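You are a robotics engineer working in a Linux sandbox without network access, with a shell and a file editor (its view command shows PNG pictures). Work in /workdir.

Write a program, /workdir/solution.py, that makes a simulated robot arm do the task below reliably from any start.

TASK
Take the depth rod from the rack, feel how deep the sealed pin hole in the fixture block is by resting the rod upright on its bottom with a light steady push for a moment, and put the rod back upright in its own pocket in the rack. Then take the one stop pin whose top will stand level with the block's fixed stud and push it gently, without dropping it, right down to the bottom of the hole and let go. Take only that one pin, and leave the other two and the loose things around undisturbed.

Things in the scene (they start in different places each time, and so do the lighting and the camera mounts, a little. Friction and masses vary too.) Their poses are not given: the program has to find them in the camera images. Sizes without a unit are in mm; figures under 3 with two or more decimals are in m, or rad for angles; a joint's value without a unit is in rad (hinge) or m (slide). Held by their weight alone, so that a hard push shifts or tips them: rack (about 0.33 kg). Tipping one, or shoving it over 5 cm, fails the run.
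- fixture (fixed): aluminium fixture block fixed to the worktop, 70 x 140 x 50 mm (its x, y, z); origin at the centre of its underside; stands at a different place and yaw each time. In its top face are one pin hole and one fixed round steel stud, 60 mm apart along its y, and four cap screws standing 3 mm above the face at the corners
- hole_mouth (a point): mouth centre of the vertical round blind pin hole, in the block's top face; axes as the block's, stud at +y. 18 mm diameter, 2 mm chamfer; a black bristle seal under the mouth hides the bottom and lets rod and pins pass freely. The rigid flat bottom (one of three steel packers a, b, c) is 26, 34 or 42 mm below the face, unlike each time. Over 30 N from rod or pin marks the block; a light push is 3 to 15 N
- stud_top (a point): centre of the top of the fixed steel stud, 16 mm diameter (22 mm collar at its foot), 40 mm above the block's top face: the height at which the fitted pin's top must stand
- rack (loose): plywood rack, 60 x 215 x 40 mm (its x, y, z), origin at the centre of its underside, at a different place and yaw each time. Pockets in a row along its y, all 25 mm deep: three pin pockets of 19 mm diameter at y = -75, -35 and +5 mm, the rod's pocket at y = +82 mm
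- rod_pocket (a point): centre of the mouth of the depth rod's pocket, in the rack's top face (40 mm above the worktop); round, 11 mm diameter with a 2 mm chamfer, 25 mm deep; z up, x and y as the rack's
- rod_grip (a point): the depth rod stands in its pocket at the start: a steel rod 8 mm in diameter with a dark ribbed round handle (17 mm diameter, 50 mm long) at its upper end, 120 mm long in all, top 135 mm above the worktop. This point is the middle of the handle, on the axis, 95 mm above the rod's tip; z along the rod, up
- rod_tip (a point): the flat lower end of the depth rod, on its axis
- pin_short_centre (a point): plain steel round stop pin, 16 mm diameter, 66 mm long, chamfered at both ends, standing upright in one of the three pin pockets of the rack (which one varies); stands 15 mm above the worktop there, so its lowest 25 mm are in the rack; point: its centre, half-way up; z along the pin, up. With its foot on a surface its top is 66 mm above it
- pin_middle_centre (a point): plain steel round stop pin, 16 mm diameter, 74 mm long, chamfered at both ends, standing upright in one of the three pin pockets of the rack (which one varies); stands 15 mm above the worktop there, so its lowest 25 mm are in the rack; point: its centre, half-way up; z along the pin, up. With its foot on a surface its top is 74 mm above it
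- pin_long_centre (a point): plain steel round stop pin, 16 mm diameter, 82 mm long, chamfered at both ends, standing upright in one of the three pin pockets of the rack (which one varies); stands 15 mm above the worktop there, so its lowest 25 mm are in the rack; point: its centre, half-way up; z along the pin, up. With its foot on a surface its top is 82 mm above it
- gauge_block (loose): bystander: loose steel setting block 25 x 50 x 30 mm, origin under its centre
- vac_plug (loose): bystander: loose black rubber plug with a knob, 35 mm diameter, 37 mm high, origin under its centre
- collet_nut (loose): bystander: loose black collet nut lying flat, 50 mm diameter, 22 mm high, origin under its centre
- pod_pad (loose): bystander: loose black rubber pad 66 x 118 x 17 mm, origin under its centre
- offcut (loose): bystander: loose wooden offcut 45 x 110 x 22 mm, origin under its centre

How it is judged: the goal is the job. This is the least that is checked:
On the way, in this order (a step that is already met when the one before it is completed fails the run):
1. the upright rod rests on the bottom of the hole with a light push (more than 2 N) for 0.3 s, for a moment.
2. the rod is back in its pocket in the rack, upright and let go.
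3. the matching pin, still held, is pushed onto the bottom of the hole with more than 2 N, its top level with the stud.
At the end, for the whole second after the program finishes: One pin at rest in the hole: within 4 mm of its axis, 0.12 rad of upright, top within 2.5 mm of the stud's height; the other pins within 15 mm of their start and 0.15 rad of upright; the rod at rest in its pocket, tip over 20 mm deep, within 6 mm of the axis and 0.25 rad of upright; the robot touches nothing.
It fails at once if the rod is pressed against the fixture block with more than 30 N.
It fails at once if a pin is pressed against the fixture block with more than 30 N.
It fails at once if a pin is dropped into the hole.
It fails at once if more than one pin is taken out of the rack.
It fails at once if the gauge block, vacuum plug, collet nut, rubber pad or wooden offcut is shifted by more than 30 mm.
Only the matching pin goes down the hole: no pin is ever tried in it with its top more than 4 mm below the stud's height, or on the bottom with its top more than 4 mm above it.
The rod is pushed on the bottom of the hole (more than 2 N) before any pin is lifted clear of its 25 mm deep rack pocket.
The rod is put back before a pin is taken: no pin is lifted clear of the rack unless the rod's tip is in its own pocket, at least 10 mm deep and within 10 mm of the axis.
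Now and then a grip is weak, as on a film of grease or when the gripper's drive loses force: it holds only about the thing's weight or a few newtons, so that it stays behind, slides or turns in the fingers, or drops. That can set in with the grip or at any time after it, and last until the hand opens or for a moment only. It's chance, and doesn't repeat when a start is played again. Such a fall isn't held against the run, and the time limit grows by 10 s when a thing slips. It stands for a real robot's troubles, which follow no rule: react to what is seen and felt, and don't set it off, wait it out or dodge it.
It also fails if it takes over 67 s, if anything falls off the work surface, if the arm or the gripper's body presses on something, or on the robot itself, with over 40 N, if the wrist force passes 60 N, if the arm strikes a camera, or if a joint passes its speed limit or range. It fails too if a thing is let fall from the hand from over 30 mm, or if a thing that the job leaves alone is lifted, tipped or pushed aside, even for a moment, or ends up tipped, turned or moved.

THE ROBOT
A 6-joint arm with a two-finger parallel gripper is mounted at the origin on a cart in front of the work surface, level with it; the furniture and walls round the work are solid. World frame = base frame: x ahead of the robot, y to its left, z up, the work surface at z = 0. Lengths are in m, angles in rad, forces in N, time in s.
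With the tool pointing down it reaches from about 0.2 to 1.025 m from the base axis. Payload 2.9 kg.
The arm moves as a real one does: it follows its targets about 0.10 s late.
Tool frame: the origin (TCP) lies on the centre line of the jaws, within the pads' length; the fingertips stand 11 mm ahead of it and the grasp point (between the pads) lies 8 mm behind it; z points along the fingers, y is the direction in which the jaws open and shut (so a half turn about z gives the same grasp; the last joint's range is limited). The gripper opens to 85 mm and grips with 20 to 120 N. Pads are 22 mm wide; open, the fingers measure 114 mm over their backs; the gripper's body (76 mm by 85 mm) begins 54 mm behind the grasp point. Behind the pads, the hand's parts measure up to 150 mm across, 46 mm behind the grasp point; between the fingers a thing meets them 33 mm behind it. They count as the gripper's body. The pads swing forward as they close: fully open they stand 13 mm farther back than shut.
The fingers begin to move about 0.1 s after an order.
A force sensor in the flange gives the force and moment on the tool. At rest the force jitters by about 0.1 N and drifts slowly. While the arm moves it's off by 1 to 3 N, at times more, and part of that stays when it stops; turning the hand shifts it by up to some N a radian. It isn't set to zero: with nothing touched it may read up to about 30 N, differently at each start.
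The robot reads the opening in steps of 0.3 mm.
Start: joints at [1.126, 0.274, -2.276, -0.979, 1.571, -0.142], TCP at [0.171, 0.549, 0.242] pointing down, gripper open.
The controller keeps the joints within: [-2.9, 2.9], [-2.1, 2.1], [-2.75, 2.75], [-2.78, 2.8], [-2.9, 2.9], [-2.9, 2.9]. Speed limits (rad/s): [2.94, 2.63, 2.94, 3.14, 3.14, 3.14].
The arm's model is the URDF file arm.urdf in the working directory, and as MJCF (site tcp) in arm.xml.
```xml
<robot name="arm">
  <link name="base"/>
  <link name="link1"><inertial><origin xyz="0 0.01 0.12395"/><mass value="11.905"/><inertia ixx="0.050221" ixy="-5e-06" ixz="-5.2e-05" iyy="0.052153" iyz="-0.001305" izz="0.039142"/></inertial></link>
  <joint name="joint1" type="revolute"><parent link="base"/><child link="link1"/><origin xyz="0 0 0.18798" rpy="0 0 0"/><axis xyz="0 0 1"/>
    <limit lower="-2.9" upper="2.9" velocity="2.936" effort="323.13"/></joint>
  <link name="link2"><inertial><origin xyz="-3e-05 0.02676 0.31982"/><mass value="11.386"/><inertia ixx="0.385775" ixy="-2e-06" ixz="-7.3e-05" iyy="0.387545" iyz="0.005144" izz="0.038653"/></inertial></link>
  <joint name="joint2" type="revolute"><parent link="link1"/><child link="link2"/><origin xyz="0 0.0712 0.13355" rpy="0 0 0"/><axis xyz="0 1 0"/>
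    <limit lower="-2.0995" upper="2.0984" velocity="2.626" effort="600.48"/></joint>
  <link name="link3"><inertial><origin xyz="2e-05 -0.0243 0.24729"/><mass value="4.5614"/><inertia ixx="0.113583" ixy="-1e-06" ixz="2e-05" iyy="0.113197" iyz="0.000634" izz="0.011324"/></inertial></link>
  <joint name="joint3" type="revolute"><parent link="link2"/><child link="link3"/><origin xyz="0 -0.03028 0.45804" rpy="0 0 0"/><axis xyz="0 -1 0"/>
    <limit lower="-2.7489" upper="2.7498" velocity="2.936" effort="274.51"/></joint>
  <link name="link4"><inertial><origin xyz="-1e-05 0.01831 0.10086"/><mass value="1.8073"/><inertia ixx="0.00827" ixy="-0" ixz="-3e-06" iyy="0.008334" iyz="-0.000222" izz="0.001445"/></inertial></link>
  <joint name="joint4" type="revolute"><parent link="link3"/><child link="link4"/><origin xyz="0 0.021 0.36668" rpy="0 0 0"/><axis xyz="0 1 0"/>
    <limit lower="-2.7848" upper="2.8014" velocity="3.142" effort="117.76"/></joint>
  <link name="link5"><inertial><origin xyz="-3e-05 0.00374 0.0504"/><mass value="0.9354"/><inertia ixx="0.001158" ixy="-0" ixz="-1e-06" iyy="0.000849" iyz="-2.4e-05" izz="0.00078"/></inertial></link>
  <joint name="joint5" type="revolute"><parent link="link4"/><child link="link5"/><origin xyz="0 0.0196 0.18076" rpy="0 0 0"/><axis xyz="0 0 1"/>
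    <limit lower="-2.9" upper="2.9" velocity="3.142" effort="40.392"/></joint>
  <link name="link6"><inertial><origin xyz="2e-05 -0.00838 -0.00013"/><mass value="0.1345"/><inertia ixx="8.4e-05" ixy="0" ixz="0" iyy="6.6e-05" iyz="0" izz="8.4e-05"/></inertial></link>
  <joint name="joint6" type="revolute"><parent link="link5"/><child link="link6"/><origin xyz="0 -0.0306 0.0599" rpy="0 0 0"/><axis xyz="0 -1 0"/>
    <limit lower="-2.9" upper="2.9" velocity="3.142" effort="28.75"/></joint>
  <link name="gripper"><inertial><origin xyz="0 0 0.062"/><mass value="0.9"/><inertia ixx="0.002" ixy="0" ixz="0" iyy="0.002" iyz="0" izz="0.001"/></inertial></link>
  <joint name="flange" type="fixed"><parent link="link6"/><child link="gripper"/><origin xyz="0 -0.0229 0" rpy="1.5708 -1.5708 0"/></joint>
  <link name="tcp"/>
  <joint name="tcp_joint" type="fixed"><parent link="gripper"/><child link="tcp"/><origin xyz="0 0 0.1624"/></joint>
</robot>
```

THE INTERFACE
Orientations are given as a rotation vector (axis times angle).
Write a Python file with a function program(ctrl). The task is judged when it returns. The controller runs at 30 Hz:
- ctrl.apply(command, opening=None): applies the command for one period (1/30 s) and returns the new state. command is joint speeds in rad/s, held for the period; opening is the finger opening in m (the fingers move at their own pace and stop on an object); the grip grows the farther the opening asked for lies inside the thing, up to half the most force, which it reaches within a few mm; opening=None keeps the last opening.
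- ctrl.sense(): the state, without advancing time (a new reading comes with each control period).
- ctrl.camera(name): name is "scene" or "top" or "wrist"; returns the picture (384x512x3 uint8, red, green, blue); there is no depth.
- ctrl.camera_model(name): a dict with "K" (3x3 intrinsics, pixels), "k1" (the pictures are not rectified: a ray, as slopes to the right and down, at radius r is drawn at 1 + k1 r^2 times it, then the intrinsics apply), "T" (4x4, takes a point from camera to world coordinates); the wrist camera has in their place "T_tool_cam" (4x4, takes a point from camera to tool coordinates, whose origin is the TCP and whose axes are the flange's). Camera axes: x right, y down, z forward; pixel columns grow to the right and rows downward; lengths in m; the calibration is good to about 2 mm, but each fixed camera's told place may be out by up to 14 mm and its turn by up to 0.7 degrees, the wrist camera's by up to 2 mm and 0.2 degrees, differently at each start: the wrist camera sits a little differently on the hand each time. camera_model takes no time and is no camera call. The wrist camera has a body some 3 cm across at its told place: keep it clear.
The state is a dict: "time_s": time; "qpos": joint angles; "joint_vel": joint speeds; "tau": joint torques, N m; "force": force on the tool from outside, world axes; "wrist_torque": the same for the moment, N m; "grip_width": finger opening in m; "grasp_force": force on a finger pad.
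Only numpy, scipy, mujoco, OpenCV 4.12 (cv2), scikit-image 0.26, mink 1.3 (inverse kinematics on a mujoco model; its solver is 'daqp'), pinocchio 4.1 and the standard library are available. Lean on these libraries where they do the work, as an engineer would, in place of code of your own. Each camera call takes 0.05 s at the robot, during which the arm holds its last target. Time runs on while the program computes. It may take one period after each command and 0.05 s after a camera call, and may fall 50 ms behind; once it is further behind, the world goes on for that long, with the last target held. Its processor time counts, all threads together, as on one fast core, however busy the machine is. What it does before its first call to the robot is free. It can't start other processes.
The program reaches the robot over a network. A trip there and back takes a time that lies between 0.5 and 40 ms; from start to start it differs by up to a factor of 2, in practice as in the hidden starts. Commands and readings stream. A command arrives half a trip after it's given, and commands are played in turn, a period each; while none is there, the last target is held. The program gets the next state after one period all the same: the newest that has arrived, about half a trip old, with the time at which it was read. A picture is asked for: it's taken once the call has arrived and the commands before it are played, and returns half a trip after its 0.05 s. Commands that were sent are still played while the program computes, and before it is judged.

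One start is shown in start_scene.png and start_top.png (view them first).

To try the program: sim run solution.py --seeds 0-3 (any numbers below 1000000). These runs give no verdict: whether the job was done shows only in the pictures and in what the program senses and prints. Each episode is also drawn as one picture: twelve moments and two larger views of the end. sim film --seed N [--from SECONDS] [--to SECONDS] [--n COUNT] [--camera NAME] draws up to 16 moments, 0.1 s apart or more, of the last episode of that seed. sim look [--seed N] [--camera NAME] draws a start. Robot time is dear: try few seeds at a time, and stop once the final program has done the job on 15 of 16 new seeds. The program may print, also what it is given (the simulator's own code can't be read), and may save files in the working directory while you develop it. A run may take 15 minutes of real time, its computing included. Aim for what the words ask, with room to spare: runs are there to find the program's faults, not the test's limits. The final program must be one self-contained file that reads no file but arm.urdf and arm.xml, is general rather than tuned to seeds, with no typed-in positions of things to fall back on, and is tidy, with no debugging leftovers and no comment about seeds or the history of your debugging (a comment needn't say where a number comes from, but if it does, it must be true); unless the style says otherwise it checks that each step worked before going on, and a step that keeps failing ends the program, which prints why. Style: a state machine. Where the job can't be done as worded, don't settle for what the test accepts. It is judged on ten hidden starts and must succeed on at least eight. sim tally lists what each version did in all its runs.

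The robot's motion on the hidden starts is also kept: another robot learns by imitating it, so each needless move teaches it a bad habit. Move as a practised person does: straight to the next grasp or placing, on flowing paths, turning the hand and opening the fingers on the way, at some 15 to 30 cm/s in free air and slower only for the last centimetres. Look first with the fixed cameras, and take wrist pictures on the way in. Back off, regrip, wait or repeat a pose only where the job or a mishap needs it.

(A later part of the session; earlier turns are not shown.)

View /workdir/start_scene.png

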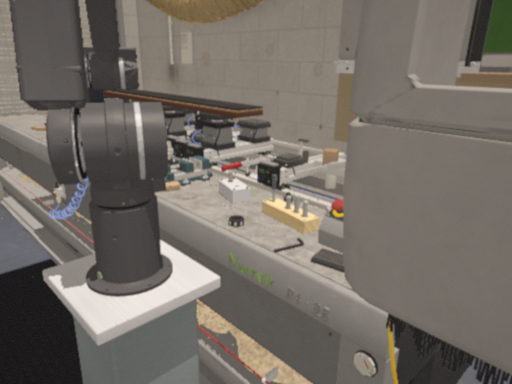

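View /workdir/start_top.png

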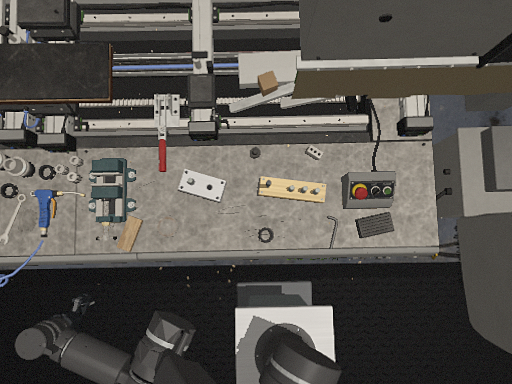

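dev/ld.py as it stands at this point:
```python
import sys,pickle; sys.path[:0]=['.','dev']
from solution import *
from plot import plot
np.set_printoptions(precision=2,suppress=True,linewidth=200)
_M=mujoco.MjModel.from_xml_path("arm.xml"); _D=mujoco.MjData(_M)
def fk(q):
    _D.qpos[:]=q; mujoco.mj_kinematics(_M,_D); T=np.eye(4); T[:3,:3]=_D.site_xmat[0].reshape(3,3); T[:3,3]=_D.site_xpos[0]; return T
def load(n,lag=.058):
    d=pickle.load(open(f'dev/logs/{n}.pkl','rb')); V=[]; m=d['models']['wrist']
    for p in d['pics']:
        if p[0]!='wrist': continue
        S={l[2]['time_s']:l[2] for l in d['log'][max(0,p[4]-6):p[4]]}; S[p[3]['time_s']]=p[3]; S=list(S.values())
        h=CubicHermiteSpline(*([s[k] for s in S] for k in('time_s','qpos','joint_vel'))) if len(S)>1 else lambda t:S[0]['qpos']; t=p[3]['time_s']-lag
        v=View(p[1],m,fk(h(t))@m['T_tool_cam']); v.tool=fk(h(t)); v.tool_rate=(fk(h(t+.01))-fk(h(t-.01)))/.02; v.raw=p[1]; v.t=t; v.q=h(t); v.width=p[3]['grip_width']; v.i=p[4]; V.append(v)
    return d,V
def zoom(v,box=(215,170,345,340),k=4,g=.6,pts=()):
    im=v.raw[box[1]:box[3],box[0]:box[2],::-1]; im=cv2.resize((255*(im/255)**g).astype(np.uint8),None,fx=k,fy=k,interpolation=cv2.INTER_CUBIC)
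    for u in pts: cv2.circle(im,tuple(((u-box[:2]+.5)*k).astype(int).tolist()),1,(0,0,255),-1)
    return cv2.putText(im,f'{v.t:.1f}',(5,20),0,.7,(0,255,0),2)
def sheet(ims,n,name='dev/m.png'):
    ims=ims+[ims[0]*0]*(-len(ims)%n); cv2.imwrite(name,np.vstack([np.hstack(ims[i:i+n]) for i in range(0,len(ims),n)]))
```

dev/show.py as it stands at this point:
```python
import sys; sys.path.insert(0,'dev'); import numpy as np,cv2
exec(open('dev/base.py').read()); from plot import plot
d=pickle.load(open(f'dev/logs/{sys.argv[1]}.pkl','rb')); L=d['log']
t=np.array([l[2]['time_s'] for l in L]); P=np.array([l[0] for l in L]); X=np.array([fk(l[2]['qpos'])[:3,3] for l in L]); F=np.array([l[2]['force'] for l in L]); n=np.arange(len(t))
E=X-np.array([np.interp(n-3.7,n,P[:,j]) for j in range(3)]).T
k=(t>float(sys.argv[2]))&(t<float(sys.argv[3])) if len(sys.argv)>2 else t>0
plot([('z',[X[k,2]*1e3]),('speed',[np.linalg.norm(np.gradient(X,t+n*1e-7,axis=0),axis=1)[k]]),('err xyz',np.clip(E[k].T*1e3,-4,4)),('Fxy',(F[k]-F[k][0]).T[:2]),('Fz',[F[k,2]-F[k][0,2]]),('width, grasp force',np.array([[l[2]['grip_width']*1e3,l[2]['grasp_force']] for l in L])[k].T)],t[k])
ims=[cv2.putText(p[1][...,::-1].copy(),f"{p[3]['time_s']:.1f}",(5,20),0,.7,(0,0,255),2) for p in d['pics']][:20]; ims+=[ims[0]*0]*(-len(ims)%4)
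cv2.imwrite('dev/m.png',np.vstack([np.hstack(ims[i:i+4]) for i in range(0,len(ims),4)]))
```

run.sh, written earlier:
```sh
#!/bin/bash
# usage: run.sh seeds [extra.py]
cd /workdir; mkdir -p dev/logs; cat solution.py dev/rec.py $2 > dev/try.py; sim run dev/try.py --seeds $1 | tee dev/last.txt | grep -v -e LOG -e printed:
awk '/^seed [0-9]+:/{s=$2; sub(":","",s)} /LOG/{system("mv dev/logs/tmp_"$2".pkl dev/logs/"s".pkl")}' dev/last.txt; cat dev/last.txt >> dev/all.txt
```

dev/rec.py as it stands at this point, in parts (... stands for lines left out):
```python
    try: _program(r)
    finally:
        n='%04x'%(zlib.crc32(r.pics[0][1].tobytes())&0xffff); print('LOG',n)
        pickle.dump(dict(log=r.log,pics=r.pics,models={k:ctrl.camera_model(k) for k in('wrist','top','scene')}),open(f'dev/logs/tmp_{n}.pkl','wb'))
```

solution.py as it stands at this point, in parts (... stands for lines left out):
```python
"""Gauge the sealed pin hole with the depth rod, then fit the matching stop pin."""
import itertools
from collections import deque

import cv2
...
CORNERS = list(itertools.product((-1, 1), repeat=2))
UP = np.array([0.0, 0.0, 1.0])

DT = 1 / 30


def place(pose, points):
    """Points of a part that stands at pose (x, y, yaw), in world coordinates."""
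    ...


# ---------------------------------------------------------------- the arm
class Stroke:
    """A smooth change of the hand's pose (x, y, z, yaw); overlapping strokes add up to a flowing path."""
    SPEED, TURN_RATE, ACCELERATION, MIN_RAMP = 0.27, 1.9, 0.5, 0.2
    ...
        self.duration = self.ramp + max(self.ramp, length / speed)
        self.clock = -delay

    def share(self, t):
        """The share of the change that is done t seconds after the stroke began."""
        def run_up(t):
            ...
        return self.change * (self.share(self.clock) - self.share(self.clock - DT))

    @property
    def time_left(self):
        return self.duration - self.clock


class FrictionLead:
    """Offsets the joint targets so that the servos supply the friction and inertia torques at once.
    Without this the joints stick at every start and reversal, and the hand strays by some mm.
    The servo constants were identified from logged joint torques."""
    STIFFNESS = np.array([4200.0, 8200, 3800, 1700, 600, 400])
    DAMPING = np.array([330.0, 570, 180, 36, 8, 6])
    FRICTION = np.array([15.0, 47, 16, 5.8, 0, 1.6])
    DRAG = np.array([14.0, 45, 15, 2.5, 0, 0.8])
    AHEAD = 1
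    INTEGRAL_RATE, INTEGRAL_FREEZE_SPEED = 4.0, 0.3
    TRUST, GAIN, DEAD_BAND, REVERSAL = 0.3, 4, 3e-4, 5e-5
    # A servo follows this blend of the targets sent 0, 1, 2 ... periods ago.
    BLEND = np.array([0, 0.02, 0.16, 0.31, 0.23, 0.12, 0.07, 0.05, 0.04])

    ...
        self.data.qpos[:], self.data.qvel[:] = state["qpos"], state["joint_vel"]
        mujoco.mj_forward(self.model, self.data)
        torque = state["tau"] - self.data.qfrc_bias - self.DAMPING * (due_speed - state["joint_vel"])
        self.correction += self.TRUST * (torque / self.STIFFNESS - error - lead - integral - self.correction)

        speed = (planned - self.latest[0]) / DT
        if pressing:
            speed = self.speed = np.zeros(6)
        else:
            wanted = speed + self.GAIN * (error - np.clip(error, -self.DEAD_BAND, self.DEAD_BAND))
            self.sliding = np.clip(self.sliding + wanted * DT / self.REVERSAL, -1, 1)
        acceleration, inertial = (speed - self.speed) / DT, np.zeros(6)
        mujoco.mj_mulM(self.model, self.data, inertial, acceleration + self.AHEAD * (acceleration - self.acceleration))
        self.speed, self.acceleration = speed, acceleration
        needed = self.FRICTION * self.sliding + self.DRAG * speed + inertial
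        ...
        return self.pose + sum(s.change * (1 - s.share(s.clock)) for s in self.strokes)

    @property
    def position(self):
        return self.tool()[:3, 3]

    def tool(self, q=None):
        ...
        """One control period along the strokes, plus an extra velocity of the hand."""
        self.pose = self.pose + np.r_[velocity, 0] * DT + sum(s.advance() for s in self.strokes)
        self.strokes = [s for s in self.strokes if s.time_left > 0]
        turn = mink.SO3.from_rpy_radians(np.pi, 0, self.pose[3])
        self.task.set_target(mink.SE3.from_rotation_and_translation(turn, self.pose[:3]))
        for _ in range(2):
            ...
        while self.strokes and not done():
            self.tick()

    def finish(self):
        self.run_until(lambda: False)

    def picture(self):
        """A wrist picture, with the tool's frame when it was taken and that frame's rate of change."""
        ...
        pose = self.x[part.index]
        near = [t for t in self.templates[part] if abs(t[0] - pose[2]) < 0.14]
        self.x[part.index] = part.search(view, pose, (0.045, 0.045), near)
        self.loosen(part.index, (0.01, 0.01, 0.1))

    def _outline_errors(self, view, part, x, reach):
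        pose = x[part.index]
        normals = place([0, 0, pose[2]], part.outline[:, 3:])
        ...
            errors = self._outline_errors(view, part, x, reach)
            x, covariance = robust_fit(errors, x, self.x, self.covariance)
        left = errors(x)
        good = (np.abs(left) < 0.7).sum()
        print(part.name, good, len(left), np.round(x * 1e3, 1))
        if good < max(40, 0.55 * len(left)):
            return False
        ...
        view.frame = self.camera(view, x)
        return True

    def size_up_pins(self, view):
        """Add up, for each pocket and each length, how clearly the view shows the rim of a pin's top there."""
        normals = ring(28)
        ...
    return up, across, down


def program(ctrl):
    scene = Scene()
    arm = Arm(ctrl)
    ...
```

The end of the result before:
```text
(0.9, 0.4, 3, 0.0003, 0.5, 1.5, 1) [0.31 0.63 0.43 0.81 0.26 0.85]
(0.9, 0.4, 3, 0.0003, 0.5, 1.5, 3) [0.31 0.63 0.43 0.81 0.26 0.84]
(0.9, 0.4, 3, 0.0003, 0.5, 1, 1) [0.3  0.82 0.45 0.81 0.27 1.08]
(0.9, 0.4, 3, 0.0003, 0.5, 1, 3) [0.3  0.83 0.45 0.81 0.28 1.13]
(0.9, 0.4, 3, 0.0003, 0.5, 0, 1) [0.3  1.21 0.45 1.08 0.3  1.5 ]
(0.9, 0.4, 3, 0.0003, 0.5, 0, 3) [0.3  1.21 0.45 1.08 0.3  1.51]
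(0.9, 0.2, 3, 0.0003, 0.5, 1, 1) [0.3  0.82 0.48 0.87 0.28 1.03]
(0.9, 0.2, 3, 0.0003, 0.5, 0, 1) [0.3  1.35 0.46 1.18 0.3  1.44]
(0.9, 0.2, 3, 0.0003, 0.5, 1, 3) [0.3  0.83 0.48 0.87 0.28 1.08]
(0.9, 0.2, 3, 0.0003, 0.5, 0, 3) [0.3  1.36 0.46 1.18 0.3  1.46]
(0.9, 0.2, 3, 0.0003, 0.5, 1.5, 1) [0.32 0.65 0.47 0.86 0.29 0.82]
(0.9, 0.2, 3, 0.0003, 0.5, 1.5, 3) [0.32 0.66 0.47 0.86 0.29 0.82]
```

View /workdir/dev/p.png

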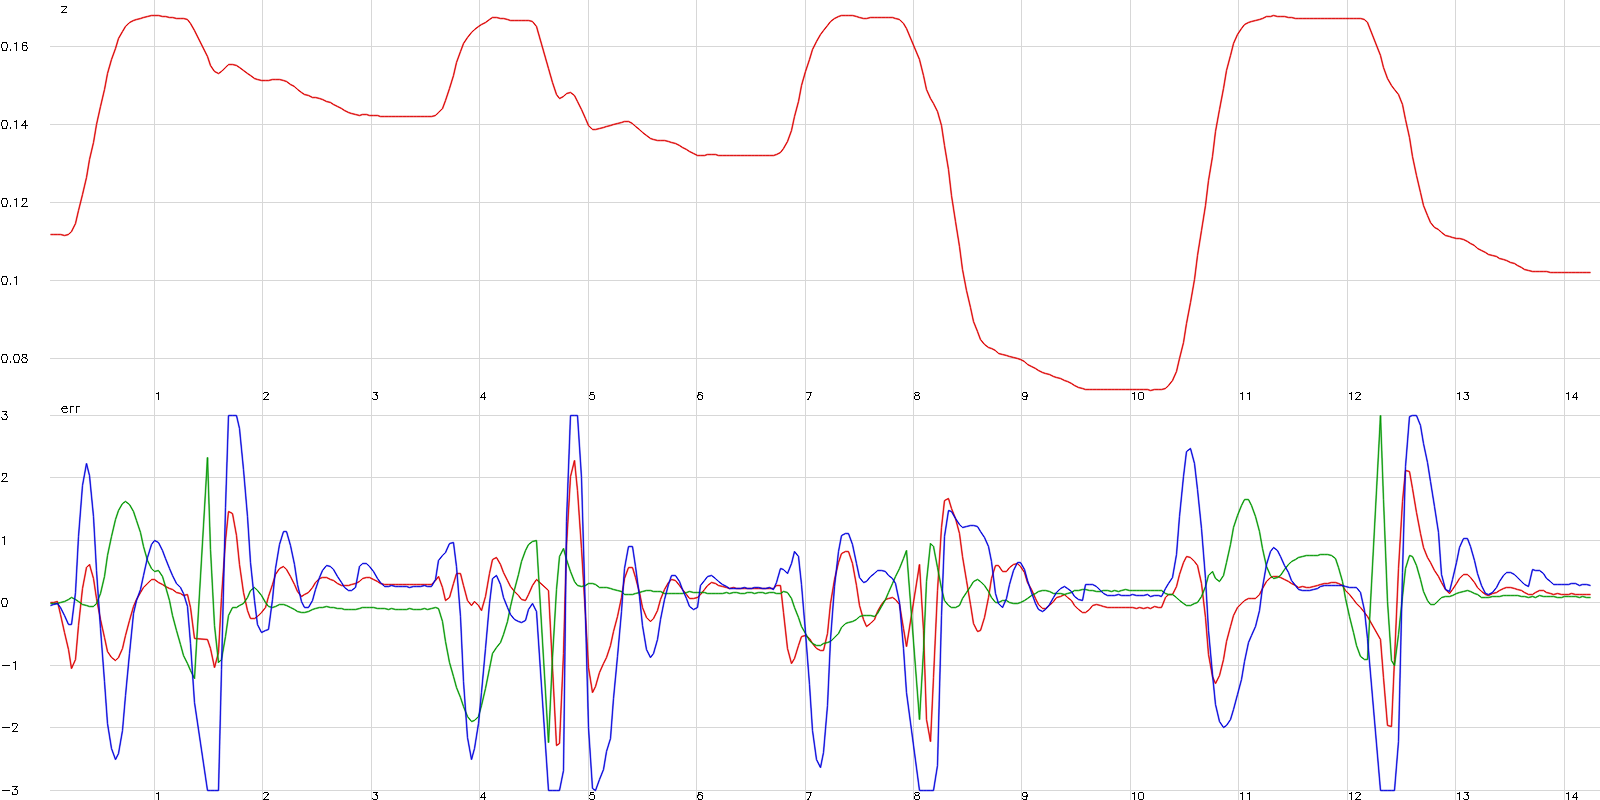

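```bash
cd /workdir; python - <<'E'
s=open('solution.py').read()
s=s.replace("FRICTION = np.array([15.0, 47, 16, 5.8, 0, 1.6])","FRICTION = np.array([14.5, 45, 15.2, 5.5, 0, 1.6])").replace("    AHEAD = 1\n","").replace("acceleration + self.AHEAD * (acceleration - self.acceleration)","2 * acceleration - self.acceleration")
s=s.replace("    TRUST, GAIN, DEAD_BAND, REVERSAL = 0.3, 4, 3e-4, 5e-5\n","    REVERSAL = np.array([2, 1, 2, 4, 2, 2]) * 1e-4      # joint travel in which the friction builds up\n")
s=s.replace("self.TRUST","0.35").replace("self.GAIN","3").replace("self.DEAD_BAND","3e-4")
s=s.replace('''        good = (np.abs(left) < 0.7).sum()
        print(part.name, good, len(left), np.round(x * 1e3, 1))
        if good < max(40, 0.55 * len(left)):''','''        good = (np.abs(left) < 0.7).sum()
        if good < max(28, 0.55 * len(left)):''')
s=s.replace('''    def size_up_pins''','''    def centre_on_pads(self, view, width):
        """Correct the camera's mounting so that the light sides of the two pads lie evenly about the tool's axis."""
        edges = np.array([[0.011, width / 2 + y, z, 0, towards, 0] for y, towards in ((0.0008, 1), (0.0062, -1))
                          for z in np.linspace(-0.024, -0.012, 5)])
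        sides = []
        for side in (edges, edges * [1, -1, 1, 1, -1, 1]):
            sides.append((side[:, :3], *view.edges(view.grey, side[:, :3], side[:, 3:], UP, 0.003, self.mount(self.x))))
        seen = (sides[0][3] > 3) & (sides[1][3] > 3)

        def errors(x):
            return sum(((view.project(points, self.mount(x)) - pixels) * across).sum(1)
                       for points, pixels, across, _ in sides)[seen] / 2

        self.x, self.covariance = robust_fit(errors, self.x, self.x, self.covariance)

    def size_up_pins''')
s=s[:s.index('def program(ctrl):')]+'''# ---------------------------------------------------------------- the job
class Socket:
    """An upright round hole in a part, its floor at one of the given heights."""

    def __init__(self, name, part, y, radius, floors):
        self.name, self.part, self.y, self.radius, self.floors = name, part, y, radius, list(floors)
        self.mouth = part.z


class Peg:
    """The rod or a pin: cylinders (from, to, radius) measured from its top, and how it lies in the hand."""

    def __init__(self, name, sections, grip, socket):
        self.name, self.sections, self.grip, self.socket = name, sections, grip, socket
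        self.length = sections[-1][1]
        self.top, self.tilt = np.zeros(3), 0.0      # in the tool frame; the tilt is about the jaws' direction

    @property
    def axis(self):
        return np.array([np.sin(self.tilt), 0, np.cos(self.tilt)])

    @property
    def tip(self):
        return self.top + self.length * self.axis

    def _rim_contrast(self, view, mount, depth, radius, side, shifts, slides):
        """How clearly half a rim shows, for each shift across the peg and each slide along it."""
        across = np.cross([0, 1, 0], self.axis)
        angles = np.linspace(-1.05, 1.05, 12)[:, None]
        normals = side * np.cos(angles) * across + np.sin(angles) * [0, 1, 0]
        centres = self.top + shifts[:, None, None] * across + (depth + slides[:, None]) * self.axis
        inner, outer = (view.sample(view.rgb, centres.reshape(-1, 1, 3) + (radius + r) * normals, mount)
                        for r in (-0.0006, 0.0006))
        contrast = np.linalg.norm((inner - outer).reshape(len(shifts), len(slides), 4, 3, 3).mean(3), axis=3)
        return (contrast / (contrast + 8)).mean(2)

    def observe(self, view, mount, hidden_below=-1.0):
        """Update how the peg lies in the hand from its rims in a wrist picture. Returns how far it has slid."""
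        step = 0.0004
        shifts, slides = np.arange(-16, 17) * step, np.arange(-20, 29) * 0.001
        shift, swing_out = (g[..., None] for g in np.mgrid[-8:9, -30:31] * step / 2)
        pivot = -self.top @ self.axis
        score = -0.1 * (shift / 0.001) ** 2 - 0.08 * np.log1p((swing_out / 0.001) ** 2) - 0.3 * (slides != 0)
        rims = [(0, self.sections[0][2] - 0.0003, -1)] + [(end - 0.001, radius, 1) for _, end, radius in self.sections]
        for depth, radius, side in rims:
            if view.tool[2] @ np.r_[self.top + depth * self.axis, 1] > hidden_below:
                contrast = self._rim_contrast(view, mount, depth, radius, side, shifts, slides)
                offset = (shift + swing_out * (depth - pivot) / (self.length - pivot))[..., 0]
                score = score + make_interp_spline(shifts, contrast, k=2)(np.clip(offset, shifts[0], shifts[-1]))
        i, j, k = np.unravel_index(score.argmax(), score.shape)
        grip_point = self.top + pivot * self.axis + shift[i, j] * np.cross([0, 1, 0], self.axis)
        self.tilt += swing_out[i, j, 0] / (self.length - pivot)
        self.top = grip_point + (slides[k] - pivot) * self.axis
        return slides[k]


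class GiveUp(Exception):
    pass


class Job:
    """The state machine: each state is a method that returns the next state."""
    OPEN, SHUT = 0.038, 0.004
    HOVER = 0.008                       # of a peg's tip over a mouth, before it goes in
    TOUCH_SPEED, MOUTH_SPEED, BORE_SPEED = 0.005, 0.010, 0.045
    PUSH = 5.0                          # N, the least push that counts as resting on the floor
    MAX_TRIES = 4

    def __init__(self, ctrl):
        self.scene = Scene()
        self.ctrl, self.arm = ctrl, Arm(ctrl)
        self.hole = Socket("hole", FIXTURE, HOLE_Y, 0.009, FACE_Z - HOLE_DEPTHS)
        self.pocket = Socket("rod's pocket", RACK, ROD_POCKET_Y, 0.0055, [POCKET_FLOOR_Z])
        self.rod = Peg("rod", [(0, 0.050, 0.0085), (0.050, ROD_LENGTH, 0.004)], 0.021, self.pocket)
        self.peg, self.target = self.rod, self.hole     # what is being moved, and where to
        self.unloaded = np.zeros(3)                     # the force reading with nothing touched
        self.nudge = np.zeros(3)                        # correction of the aim after meeting a rim
        self.setbacks = Counter()

    def run(self):
        state = self.approach
        try:
            while state:
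                state = state()
        except GiveUp as reason:
            self.arm.halt()
            print(f"Stopped in state '{state.__name__}': {reason}.")

    # -- helpers

    def setback(self, reason):
        print(f"{self.arm.state['time_s']:.1f} s: {reason}.")
        self.setbacks[reason] += 1
        if self.setbacks[reason] >= self.MAX_TRIES:
            raise GiveUp(f"{reason}, {self.MAX_TRIES} times")

    def centre(self, socket):
        return self.scene.point(socket.part, socket.y, socket.mouth)

    def tip_z(self):
        return self.arm.tool()[2] @ np.r_[self.peg.tip, 1]

    def holding(self):
        return 0.011 < self.arm.state["grip_width"] < 0.020

    def hover_pose(self):
        """The hand's pose that has the peg's tip just over the target's mouth."""
        goal = self.arm.goal
        tip = self.centre(self.target) + self.nudge + self.HOVER * UP
        return np.r_[tip - orientation(goal) @ self.peg.tip, goal[3:]]

    def obstacles(self, hang):
        """What a point that hangs so far below the TCP has to pass over, as (xy, radius, TCP height)."""
        point = self.scene.point
        found = [(point(FIXTURE, y), 0.062, FACE_Z + 0.012) for y in (-0.035, 0.035)]
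        found += [(point(FIXTURE, STUD_Y), 0.035, STUD_TOP_Z + 0.008)]
        found += [(point(RACK, y), 0.028, POCKET_FLOOR_Z + PIN_LENGTHS.max() + 0.008)
                  for y in PIN_POCKETS_Y if y != self.peg.socket.y]
        if self.peg is not self.rod:
            found += [(point(RACK, ROD_POCKET_Y), 0.045, POCKET_FLOOR_Z + ROD_LENGTH + 0.008)]
        return [(xy, radius, z + hang) for xy, radius, z in found]

    def grip_pose(self, yaw):
        socket = self.peg.socket
        return np.r_[self.centre(socket)[:2], np.mean(socket.floors) + self.peg.length - self.peg.grip, yaw]

    def open_hand(self, opening):
        self.arm.opening = opening
        if not self.arm.wait(1.5, lambda: self.arm.state["grip_width"] > 0.021):
            raise GiveUp("the hand does not open")

    def check_peg(self, view, hidden_below=-1.0):
        slide = self.peg.observe(view, self.scene.mount(self.scene.x), hidden_below)
        if slide:
            print(f"{self.arm.state['time_s']:.1f} s: the {self.peg.name} has slid {slide * 1e3:.0f} mm in the fingers.")
        return slide

    def locate(self, part):
        """Take a wrist picture and fit the part to it. The rack is loose, so it may have been nudged."""
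        while True:
            view = self.scene.look(self.arm)
            if part is RACK:
                self.scene.covariance[part.index, part.index] += np.diag([0.001, 0.001, 0.01]) ** 2
            if self.scene.refine(view, part) or self.scene.acquire(view, part):
                return view
            self.setback(f"the wrist camera does not find the {part.name}")
            self.arm.wait(0.3)

    # -- states

    def approach(self):
        """Fly to above the rod, finding fixture, rack and the order of the pins on the way."""
        arm, scene = self.arm, self.scene
        scene.survey(self.ctrl)
        arm.opening = self.OPEN
        flight = arm.add(Stroke(np.r_[self.centre(self.pocket)[:2], 0.215, scene.x[RACK.index][2]] - arm.goal))
        arm.run_until(lambda: flight.time_left < 0.4)
        arm.add(Stroke([0, 0, -0.055, 0]))
        view = scene.look(arm)
        scene.centre_on_pads(view, arm.state["grip_width"])
        missing = []
        for part in (RACK, FIXTURE):
            if not scene.acquire(view, part):
                missing.append(part)
            arm.tick()
        for part in missing:
            view = self.locate(part)
        arm.steer(self.centre(self.pocket))
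        scene.size_up_pins(view)
        return self.descend

    def reach(self):
        """Go over to the peg, turning the jaws square to the row of pins."""
        arm = self.arm
        arm.opening = self.OPEN
        goal = self.grip_pose(arm.goal[3] if self.peg is self.rod else self.scene.x[RACK.index][2] + np.pi / 2)
        goal[2] = max(goal[2] + self.peg.grip + 0.025, 0.125)
        swing(arm, goal, 0, 0, self.obstacles(FINGERTIP))
        return self.descend

    def descend(self):
        """A last picture from just above the peg, then down around it."""
        arm = self.arm
        arm.finish(early=0.15)
        view = self.locate(self.peg.socket.part)
        goal = self.grip_pose(arm.goal[3])
        arm.steer(goal)
        arm.add(Stroke(goal - arm.goal))
        arm.tick()
        if self.peg is self.rod:
            self.scene.size_up_pins(view)
        arm.finish(early=0.1)
        return self.grip

    def grip(self):
        arm, peg = self.arm, self.peg
        arm.opening = self.SHUT
        arm.finish()
        if not (arm.wait(1.0, lambda: arm.state["grasp_force"] > 30) and self.holding()):
            self.setback(f"no firm grip on the {peg.name}")
            self.open_hand(self.OPEN)
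            return self.grip
        arm.settle()
        view = self.scene.look(arm)
        top = np.r_[self.grip_pose(0)[:3] + peg.grip * UP, 1]
        peg.top, peg.tilt = np.linalg.solve(view.tool, top)[:3] * [1, 0, 1], 0.0
        if peg is self.rod:
            self.check_peg(view, peg.socket.mouth)
        return self.insert if peg.socket is self.target else self.carry

    def carry(self):
        """Lift the peg out and bring its tip over the target, watching that it stays in the hand."""
        arm, peg = self.arm, self.peg
        hang, goal = peg.tip[2], self.hover_pose()
        up, across, down = swing(arm, goal, peg.socket.mouth + hang + 0.006, goal[2] + 0.004, self.obstacles(hang))
        arm.run_until(lambda: not self.holding() or arm.time_left < 0.1)
        return self.aim if self.holding() else self.search

    def aim(self):
        """Line the tip up with the mouth, both seen in one picture."""
        view = self.locate(self.target.part)
        self.arm.tick()
        self.check_peg(view)
        self.arm.steer(self.hover_pose())
        return self.insert

    def insert(self):
        """Lower the peg until it is felt to touch: slowly through a tight mouth and near the floor."""
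        arm, peg, target = self.arm, self.peg, self.target
        tight = target.radius - peg.sections[-1][2] < 0.003
        zones = [(max(target.floors) + 0.002, -1.0, self.TOUCH_SPEED)]
        if tight:
            zones.append((target.mouth + 0.0005, target.mouth - 0.003, self.MOUTH_SPEED))
        forces = deque([s["force"] for s in arm.states][-3:], maxlen=12)
        speed = dragged = 0.0
        while self.holding():
            z = arm.pose[2] - peg.tip[2]
            limits = [np.sqrt(slow ** 2 + 0.16 * max(z - begin, 0)) for begin, end, slow in zones if z > end]
            speed = min(speed + 0.15 * DT, self.BORE_SPEED, *limits)
            arm.tick(-speed * UP)
            self.unloaded = np.median(forces, axis=0)
            load = arm.state["force"][2] - self.unloaded[2]
            if load > 2.5 + 40 * speed:
                return self.press if self.tip_z() < max(target.floors) + 0.008 else self.back_off
            dragged = dragged + speed * DT if load > 1.0 and speed <= self.TOUCH_SPEED else 0.0
            if not dragged:
                forces.append(arm.state["force"])
            if dragged > 0.003 or self.tip_z() < min(target.floors) - 0.003:
                if self.check_peg(self.scene.look(arm), target.mouth) or self.tip_z() < min(target.floors) - 0.002:
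                    return self.regrip
                forces.extend([arm.state["force"]] * forces.maxlen)
        return self.search

    def back_off(self):
        """The tip has met the rim: lift it a little, giving way to the chamfer, and aim again."""
        arm = self.arm
        sideways = (arm.state["force"] - self.unloaded) * [1, 1, 0]
        arm.settle()
        self.setback(f"the {self.peg.name} is blocked on its way into the {self.target.name}")
        self.nudge += 0.001 * sideways / max(np.linalg.norm(sideways), 2.0)
        arm.add(Stroke((self.hover_pose() - arm.goal) * [0, 0, 1, 0]))
        arm.finish()
        return self.aim

    def press(self):
        """Hold a light, steady push on the floor."""
        arm, target = self.arm, self.target
        touched, steady = arm.position[2], 0.0
        arm.settle(0.0005)
        while steady < (0.45 if target is self.hole else 0.1):
            light = arm.state["force"][2] - self.unloaded[2] < self.PUSH - bool(steady)
            steady = 0.0 if light else steady + DT
            arm.tick(-0.003 * light * UP, pressing=True)
            if not self.holding():
                return self.search
            if arm.pose[2] < touched - 0.004:
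                slid = self.check_peg(self.scene.look(arm), target.mouth)
                return self.regrip if slid else self.insert
        if target is self.hole and self.peg is self.rod:
            self.check_peg(self.scene.look(arm), target.mouth)
        floor = min(target.floors, key=lambda z: abs(z - self.tip_z()))
        print(f"The {self.peg.name} rests {(target.mouth - self.tip_z()) * 1e3:.1f} mm down the {target.name}, "
              f"pushed with {arm.state['force'][2] - self.unloaded[2]:.1f} N.")
        if abs(floor - self.tip_z()) > 0.0025:
            return self.regrip
        target.floors, self.peg.socket, self.nudge = [floor], target, np.zeros(3)
        if self.peg is not self.rod:
            return self.leave
        if target is self.pocket:
            return self.choose_pin
        self.target = self.pocket
        return self.carry

    def regrip(self):
        """The peg stands on the target's floor but gives way in the fingers: take hold of it afresh."""
        self.setback(f"the {self.peg.name} gives way in the fingers")
        raise GiveUp("regrip")

    def search(self):
        self.setback(f"the {self.peg.name} has slipped out of the hand")
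        self.arm.halt(); self.scene.look(self.arm); self.arm.wait(1); self.scene.look(self.arm); self.ctrl.camera("top"); self.ctrl.camera("scene")
        raise GiveUp("search")

    def choose_pin(self):
        """Let the rod go and pick the pin that suits the depth felt."""
        self.open_hand(self.OPEN)
        order, lead = self.scene.pin_order()
        if lead < 0.2:
            raise GiveUp("the pins cannot be told apart")
        size = int(np.abs(PIN_LENGTHS + self.hole.floors[0] - STUD_TOP_Z).argmin())
        socket = Socket("pin's pocket", RACK, PIN_POCKETS_Y[order.index(size)], 0.0095, [POCKET_FLOOR_Z])
        self.peg, self.target = Peg("pin", [(0, PIN_LENGTHS[size], PIN_RADIUS)], 0.017, socket), self.hole
        print(f"Taking the {PIN_LENGTHS[size] * 1e3:.0f} mm pin.")
        return self.reach

    def leave(self):
        """Let the pin go and rise clear of it."""
        self.open_hand(self.OPEN)
        self.arm.add(Stroke([0, 0, 0.065, 0]))
        self.arm.finish()
        self.locate(FIXTURE)
        print("The pin is fitted.")


def program(ctrl):
    Job(ctrl).run()
'''
s=s.replace("import deque","import Counter, deque").replace("DT = 1 / 30\n","DT = 1 / 30\nFINGERTIP = 0.011                       # ahead of the TCP\n")
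s=s.replace('''class Stroke:''','''def orientation(pose):
    """The tool's rotation matrix at a pose of the hand."""
    return Rotation.from_euler("ZX", [pose[3], np.pi]).as_matrix()


class Stroke:''').replace("mink.SO3.from_rpy_radians(np.pi, 0, self.pose[3])","mink.SO3.from_matrix(orientation(self.pose))")
s=s.replace('''    def finish(self):
        self.run_until(lambda: False)
''','''    def finish(self, early=0.0):
        self.run_until(lambda: self.time_left <= early)

    def wait(self, seconds, done=lambda: False):
        for _ in range(round(seconds / DT)):
            if done():
                break
            self.tick(pressing=not self.strokes)
        return done()

    def halt(self):
        """Drop the strokes under way and brake smoothly."""
        rate = sum(s.advance() for s in self.strokes) / DT + np.zeros_like(self.pose)
        self.strokes = [Stroke.braking(rate)]
        self.finish()

    def settle(self, squeeze=0.0):
        """On contact, call the height target back to just below where the hand is."""
        self.strokes = []
        self.pose[2] = self.position[2] - squeeze
        self.tick(pressing=True)
''').replace('''    @property
    def position''','''    @property
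    def time_left(self):
        return max((s.time_left for s in self.strokes), default=0.0)

    @property
    def position''').replace('''    def share(self, t):''','''    @classmethod
    def braking(cls, rate):
        """The second half of a stroke whose peak is the given rate."""
        stroke = cls(rate * cls.MIN_RAMP)
        stroke.clock = stroke.ramp = cls.MIN_RAMP
        stroke.duration = 2 * cls.MIN_RAMP
        return stroke

    def share(self, t):''')
s=s.replace("""(0.01, 0.01, 0.1))
""","""(0.01, 0.01, 0.1))
        return self.refine(view, part, (0.008, 0.004, 0.002))
""").replace("speed = self.speed = np.zeros(6)","speed = self.speed = self.acceleration = np.zeros(6)")
open('solution.py','w').write(s)
E
cat >> dev/rec.py <<'E'
def _wrap(C,n,f):
    o=getattr(C,n)
    def w(s,*a,**k):
        r=o(s,*a,**k); f(s,r,*a); return r
    w.__name__=n; setattr(C,n,w)
_T=[]
_wrap(Scene,'refine',lambda s,r,v,p,*a:_T.append(('refine',p.name,r,s.x.copy()*1e3)))
_wrap(Scene,'centre_on_pads',lambda s,r,*a:_T.append(('pads',s.x[:6].copy()*1e3)))
_wrap(Scene,'pin_order',lambda s,r:print('   order',r[0],round(r[1],2)))
_wrap(Peg,'observe',lambda s,r,*a:_T.append(('peg',s.name,r,s.top*1e3,s.tip*1e3)))
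_wrap(Scene,'look',lambda s,r,a:_T.append(('look',round(a.state['time_s'],2))))
E
sed -i 's/dict(log=r.log,/dict(trace=_T,log=r.log,/' dev/rec.py
cat > dev/tr.py <<'E'
from ld import *
np.set_printoptions(precision=1)
for n in sys.argv[1:]:
    print('\n#',n,end='')
    for t in load(n)[0]['trace']: print(*(('\n',t[1]) if t[0]=='look' else t),end=' | ')
E
dev/run.sh 3-5; python dev/tr.py 3 4 5 | tr -s ' '; python dev/show.py 3
```

View /workdir/dev/p.png

```text
seed 3: ran (26.12 s)
  peaks (forces smoothed over 0.04 s; joint_speed as a share of its limit): {'wrist_N': 22.13, 'joint_speed': 0.67}
    The rod rests 33.9 mm down the hole, pushed with 12.6 N.
    12.0 s: the rod is blocked on its way into the rod's pocket.
    13.3 s: the rod is blocked on its way into the rod's pocket.
    The rod rests 25.1 mm down the rod's pocket, pushed with 11.3 N.
       order (2, 0, 1) 1.07
    Taking the 74 mm pin.
    The pin rests 33.9 mm down the hole, pushed with 14.7 N.
    The pin is fitted.
seed 4: ran (27.07 s)
  peaks (forces smoothed over 0.04 s; joint_speed as a share of its limit): {'wrist_N': 19.47, 'joint_speed': 0.69}
    The rod rests 41.8 mm down the hole, pushed with 10.7 N.
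    13.9 s: the rod is blocked on its way into the rod's pocket.
    The rod rests 25.2 mm down the rod's pocket, pushed with 10.9 N.
       order (1, 2, 0) 1.24
    Taking the 82 mm pin.
    The pin rests 41.9 mm down the hole, pushed with 12.0 N.
    The pin is fitted.
seed 5: ran (22.21 s, 0.05 s of it while the program computed)
  peaks (forces smoothed over 0.04 s; joint_speed as a share of its limit): {'wrist_N': 12.52, 'joint_speed': 0.66}
    The rod rests 25.8 mm down the hole, pushed with 10.3 N.
    The rod rests 25.2 mm down the rod's pocket, pushed with 11.8 N.
       order (1, 2, 0) 1.25
    Taking the 66 mm pin.
    The pin rests 25.7 mm down the hole, pushed with 13.1 N.
    The pin is fitted.
seed 3 drawn, picture: /workdir/pics/film_9_3.png
seed 4 drawn, picture: /workdir/pics/film_9_4.png
seed 5 drawn, picture: /workdir/pics/film_9_5.png
3 run

# 3
 2.6 | pads [-0.1 -1. -0. -0.1 -1.5 0.6] | refine rack True [ -0.1 -0.6 3.5 3.6 -5. -0.7 2.3 -0. -0.1 -0.1 486. 228. 87.3 496.4 -31.4 -140.5] | refine fixture True [ -0.2 -0.4 3. 4. -6.7 -1.6 1.8 -0. -0.1 -0.1 487.1 239.9 64.6 496.5 -31. -139.5] | 
 3.23 | refine rack True [ -0.6 -0.5 2.1 6.7 -5.4 -0.2 2.2 -0. 0.1 1.1 487.7 238.3 63.1 496.8 -34. -143.5] | 
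 4.22 | peg rod 0.0 [ 0.9 0. -21. ] [-4.5 0. 98.8] | 
 5.76 | refine fixture True [ -0.4 -0.6 1.8 6.6 -5.2 -0.5 4. 0. -0.1 0.3 488.2 238.9 61.1 497. -34. -143.1] | peg rod 0.0 [ 1. 0. -21.] [-4.1 0. 98.9] | 
 9.65 | peg rod 0.0 [ 0.7 0. -21. ] [-4.7 0. 98.8] | 
 11.28 | refine rack True [ -0.5 -0.7 1.5 8.3 -4.5 -0.3 3.5 0. 0. 0.6 488.5 238.8 61.2 497.3 -34.4 -142.7] | peg rod 0.0 [ 0.9 0. -21. ] [-4.5 0. 98.8] | 
 12.54 | refine rack True [ -0.4 -0.9 1.2 9.5 -3.7 -1.2 4.4 0. -0. 0.1 488.8 238.7 61.9 497.6 -34.5 -142.2] | peg rod 0.0 [ -0.2 0. -21.1] [-0.7 0. 98.9] | 
 13.8 | refine rack True [ -0.4 -0.9 1.1 10.1 -3.5 -1.5 4.6 -0. 0. 0.1 488.9 238.7 62.1 498. -34.6 -145.8] | peg rod 0.0 [ 0.2 0. -21.1] [-0.1 0. 98.9] | 
 17.93 | refine rack True [ -1.1 -0.8 1.3 8.7 -3.3 -1. 4.6 0. -0. -0.1 487.9 238.7 61.6 496.8 -34.5 -148.5] | 
 18.95 | 
 20.98 | refine fixture True [ -1.3 -1. 1.5 8. -1.9 -2.7 5.3 0.1 0.1 -0.7 487.4 238.4 62.8 496.9 -34.8 -146.1] | peg pin 0.0 [ 0.4 0. -16.4] [-0.6 0. 57.6] | 
 24.8 | refine fixture True [ -1.2 -1.1 1.5 7.4 -1.5 -3. 5.6 0.1 0. -0. 487.3 238.4 62.7 496.9 -34.9 -145.4] | 
# 4
 2.64 | pads [-0.1 -1. -0. -0.1 -1.2 0.7] | refine rack True [ -0.2 -1.1 1. 1.1 0.1 1.5 0.5 -0. -0. -0. 546. 264. -349.1 531.8 -38.8 -138.1] | refine fixture True [ -0.1 -0.7 -0.1 3. -3.4 0.2 0.8 -0. -0. 0. 557.2 259.3 -341.8 532.4 -38.3 -137.7] | 
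 3.27 | refine rack True [ -0.1 -0.8 -0.1 5.1 -3.2 -0.1 1.6 -0. -0. -0.3 558. 259.4 -341.7 533.2 -38. -136. ] | 
 4.26 | peg rod 0.0 [ -0.3 0. -20.9] [-1.5 0. 99.1] | 
 5.88 | refine fixture True [ -0.1 -1. -0. 5.4 -2.4 -2.6 -1.2 0. -0.1 -0.1 556.8 260.1 -337.4 533.5 -38. -133.5] | peg rod 0.0 [ -0.1 0. -20.9] [-1.1 0. 99.1] | 
 11.42 | peg rod 0.0 [ 0.9 0. -20.9] [-4.9 0. 99. ] | 
 13.18 | refine rack True [ -0.1 -1. -0.1 6.4 -2.3 -2.5 -1.3 0. -0. 0.2 557. 260.1 -337.4 533.7 -38. -133.5] | peg rod 0.0 [ 1.2 0. -20.9] [-4.9 0. 99. ] | 
 14.44 | refine rack True [ -0.1 -1.2 -0.3 7. -1.6 -3.3 -0.4 0. -0. 0.2 557.2 260. -336.7 533.8 -38. -132.5] | peg rod 0.0 [ 0.3 0. -20.9] [-0.9 0. 99.1] | 
 18.63 | refine rack True [ -0.8 -1. -0.3 6.6 -1.7 -3. -0.4 0. -0. -0. 556.4 260.1 -337. 532.8 -38. -137.2] | 
 19.59 | 
 21.76 | refine fixture True [ -1.3 -1. -0.4 6.5 -1.5 -3.8 -0.5 0. -0. 0.2 555.8 260.1 -336.2 532.7 -38.4 -136.5] | peg pin 0.0 [ 0.8 0. -16.5] [-0.2 0. 65.4] | 
 25.76 | refine fixture True [ -1.3 -1.1 -0.4 6.5 -1.4 -4.3 0. 0. -0. 0.2 555.8 260.2 -335.9 532.7 -38.4 -135.7] | 
# 5
 2.6 | pads [-0.2 -1.5 -0. -0.2 -2.3 0.8] | refine rack True [ -0.3 -1.6 1.3 1.6 -1.3 1.3 0.8 -0. -0. -0. 546. 282. -174.5 493.3 -36.8 -187.3] | refine fixture True [ -0.2 -1.5 0.9 2.1 -2.5 0.8 0.7 -0. -0. -0. 545.6 284.6 -176.2 493.4 -36.5 -186.9] | 
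 3.22 | refine rack True [ -0.4 -1.5 0.8 3.5 -2.1 0.3 4.9 -0. 0. -0. 547. 283.3 -178.2 494.6 -37.8 -191. ] | 
 4.17 | peg rod 0.0 [ -0.9 0. -20.7] [-1.2 0. 99.3] | 
 5.89 | refine fixture True [ -0.3 -1.6 0.4 3.3 -2.3 -2.6 4.5 0. -0.1 0.3 546.3 284.2 -176.4 494.8 -37.6 -188. ] | peg rod 0.0 [ -0.6 0. -20.7] [-0.6 0. 99.3] | 
 8.18 | peg rod 0.0 [ -0.7 0. -20.7] [-1.2 0. 99.3] | 
 9.93 | refine rack True [ -0.4 -1.7 0.3 4.5 -2.2 -2.8 4.6 0. -0. -0.1 546.6 284.2 -176.2 495. -37.6 -188.2] | peg rod 0.0 [ -1. 0. -20.7] [-1. 0. 99.3] | 
 14.07 | refine rack True [ -1.2 -1.5 0.3 3.6 -2.2 -2.7 4.6 0. -0. 0. 545.5 284.2 -176.3 493.9 -37.3 -190.8] | 
 15.12 | 
 17.31 | refine fixture True [ -1.6 -1.6 0.4 3.8 -1.4 -3.5 4.9 0.1 0. -0.3 545. 284.1 -175.4 493.9 -37.7 -189.6] | peg pin 0.0 [ -0.1 0. -16.2] [-0.3 0. 49.8] | 
 20.89 | refine fixture True [ -1.7 -1.6 0.3 3.9 -1.2 -4.2 5.5 0.1 -0. 0.1 544.9 284.1 -174.9 493.9 -37.8 -188.5] |
```

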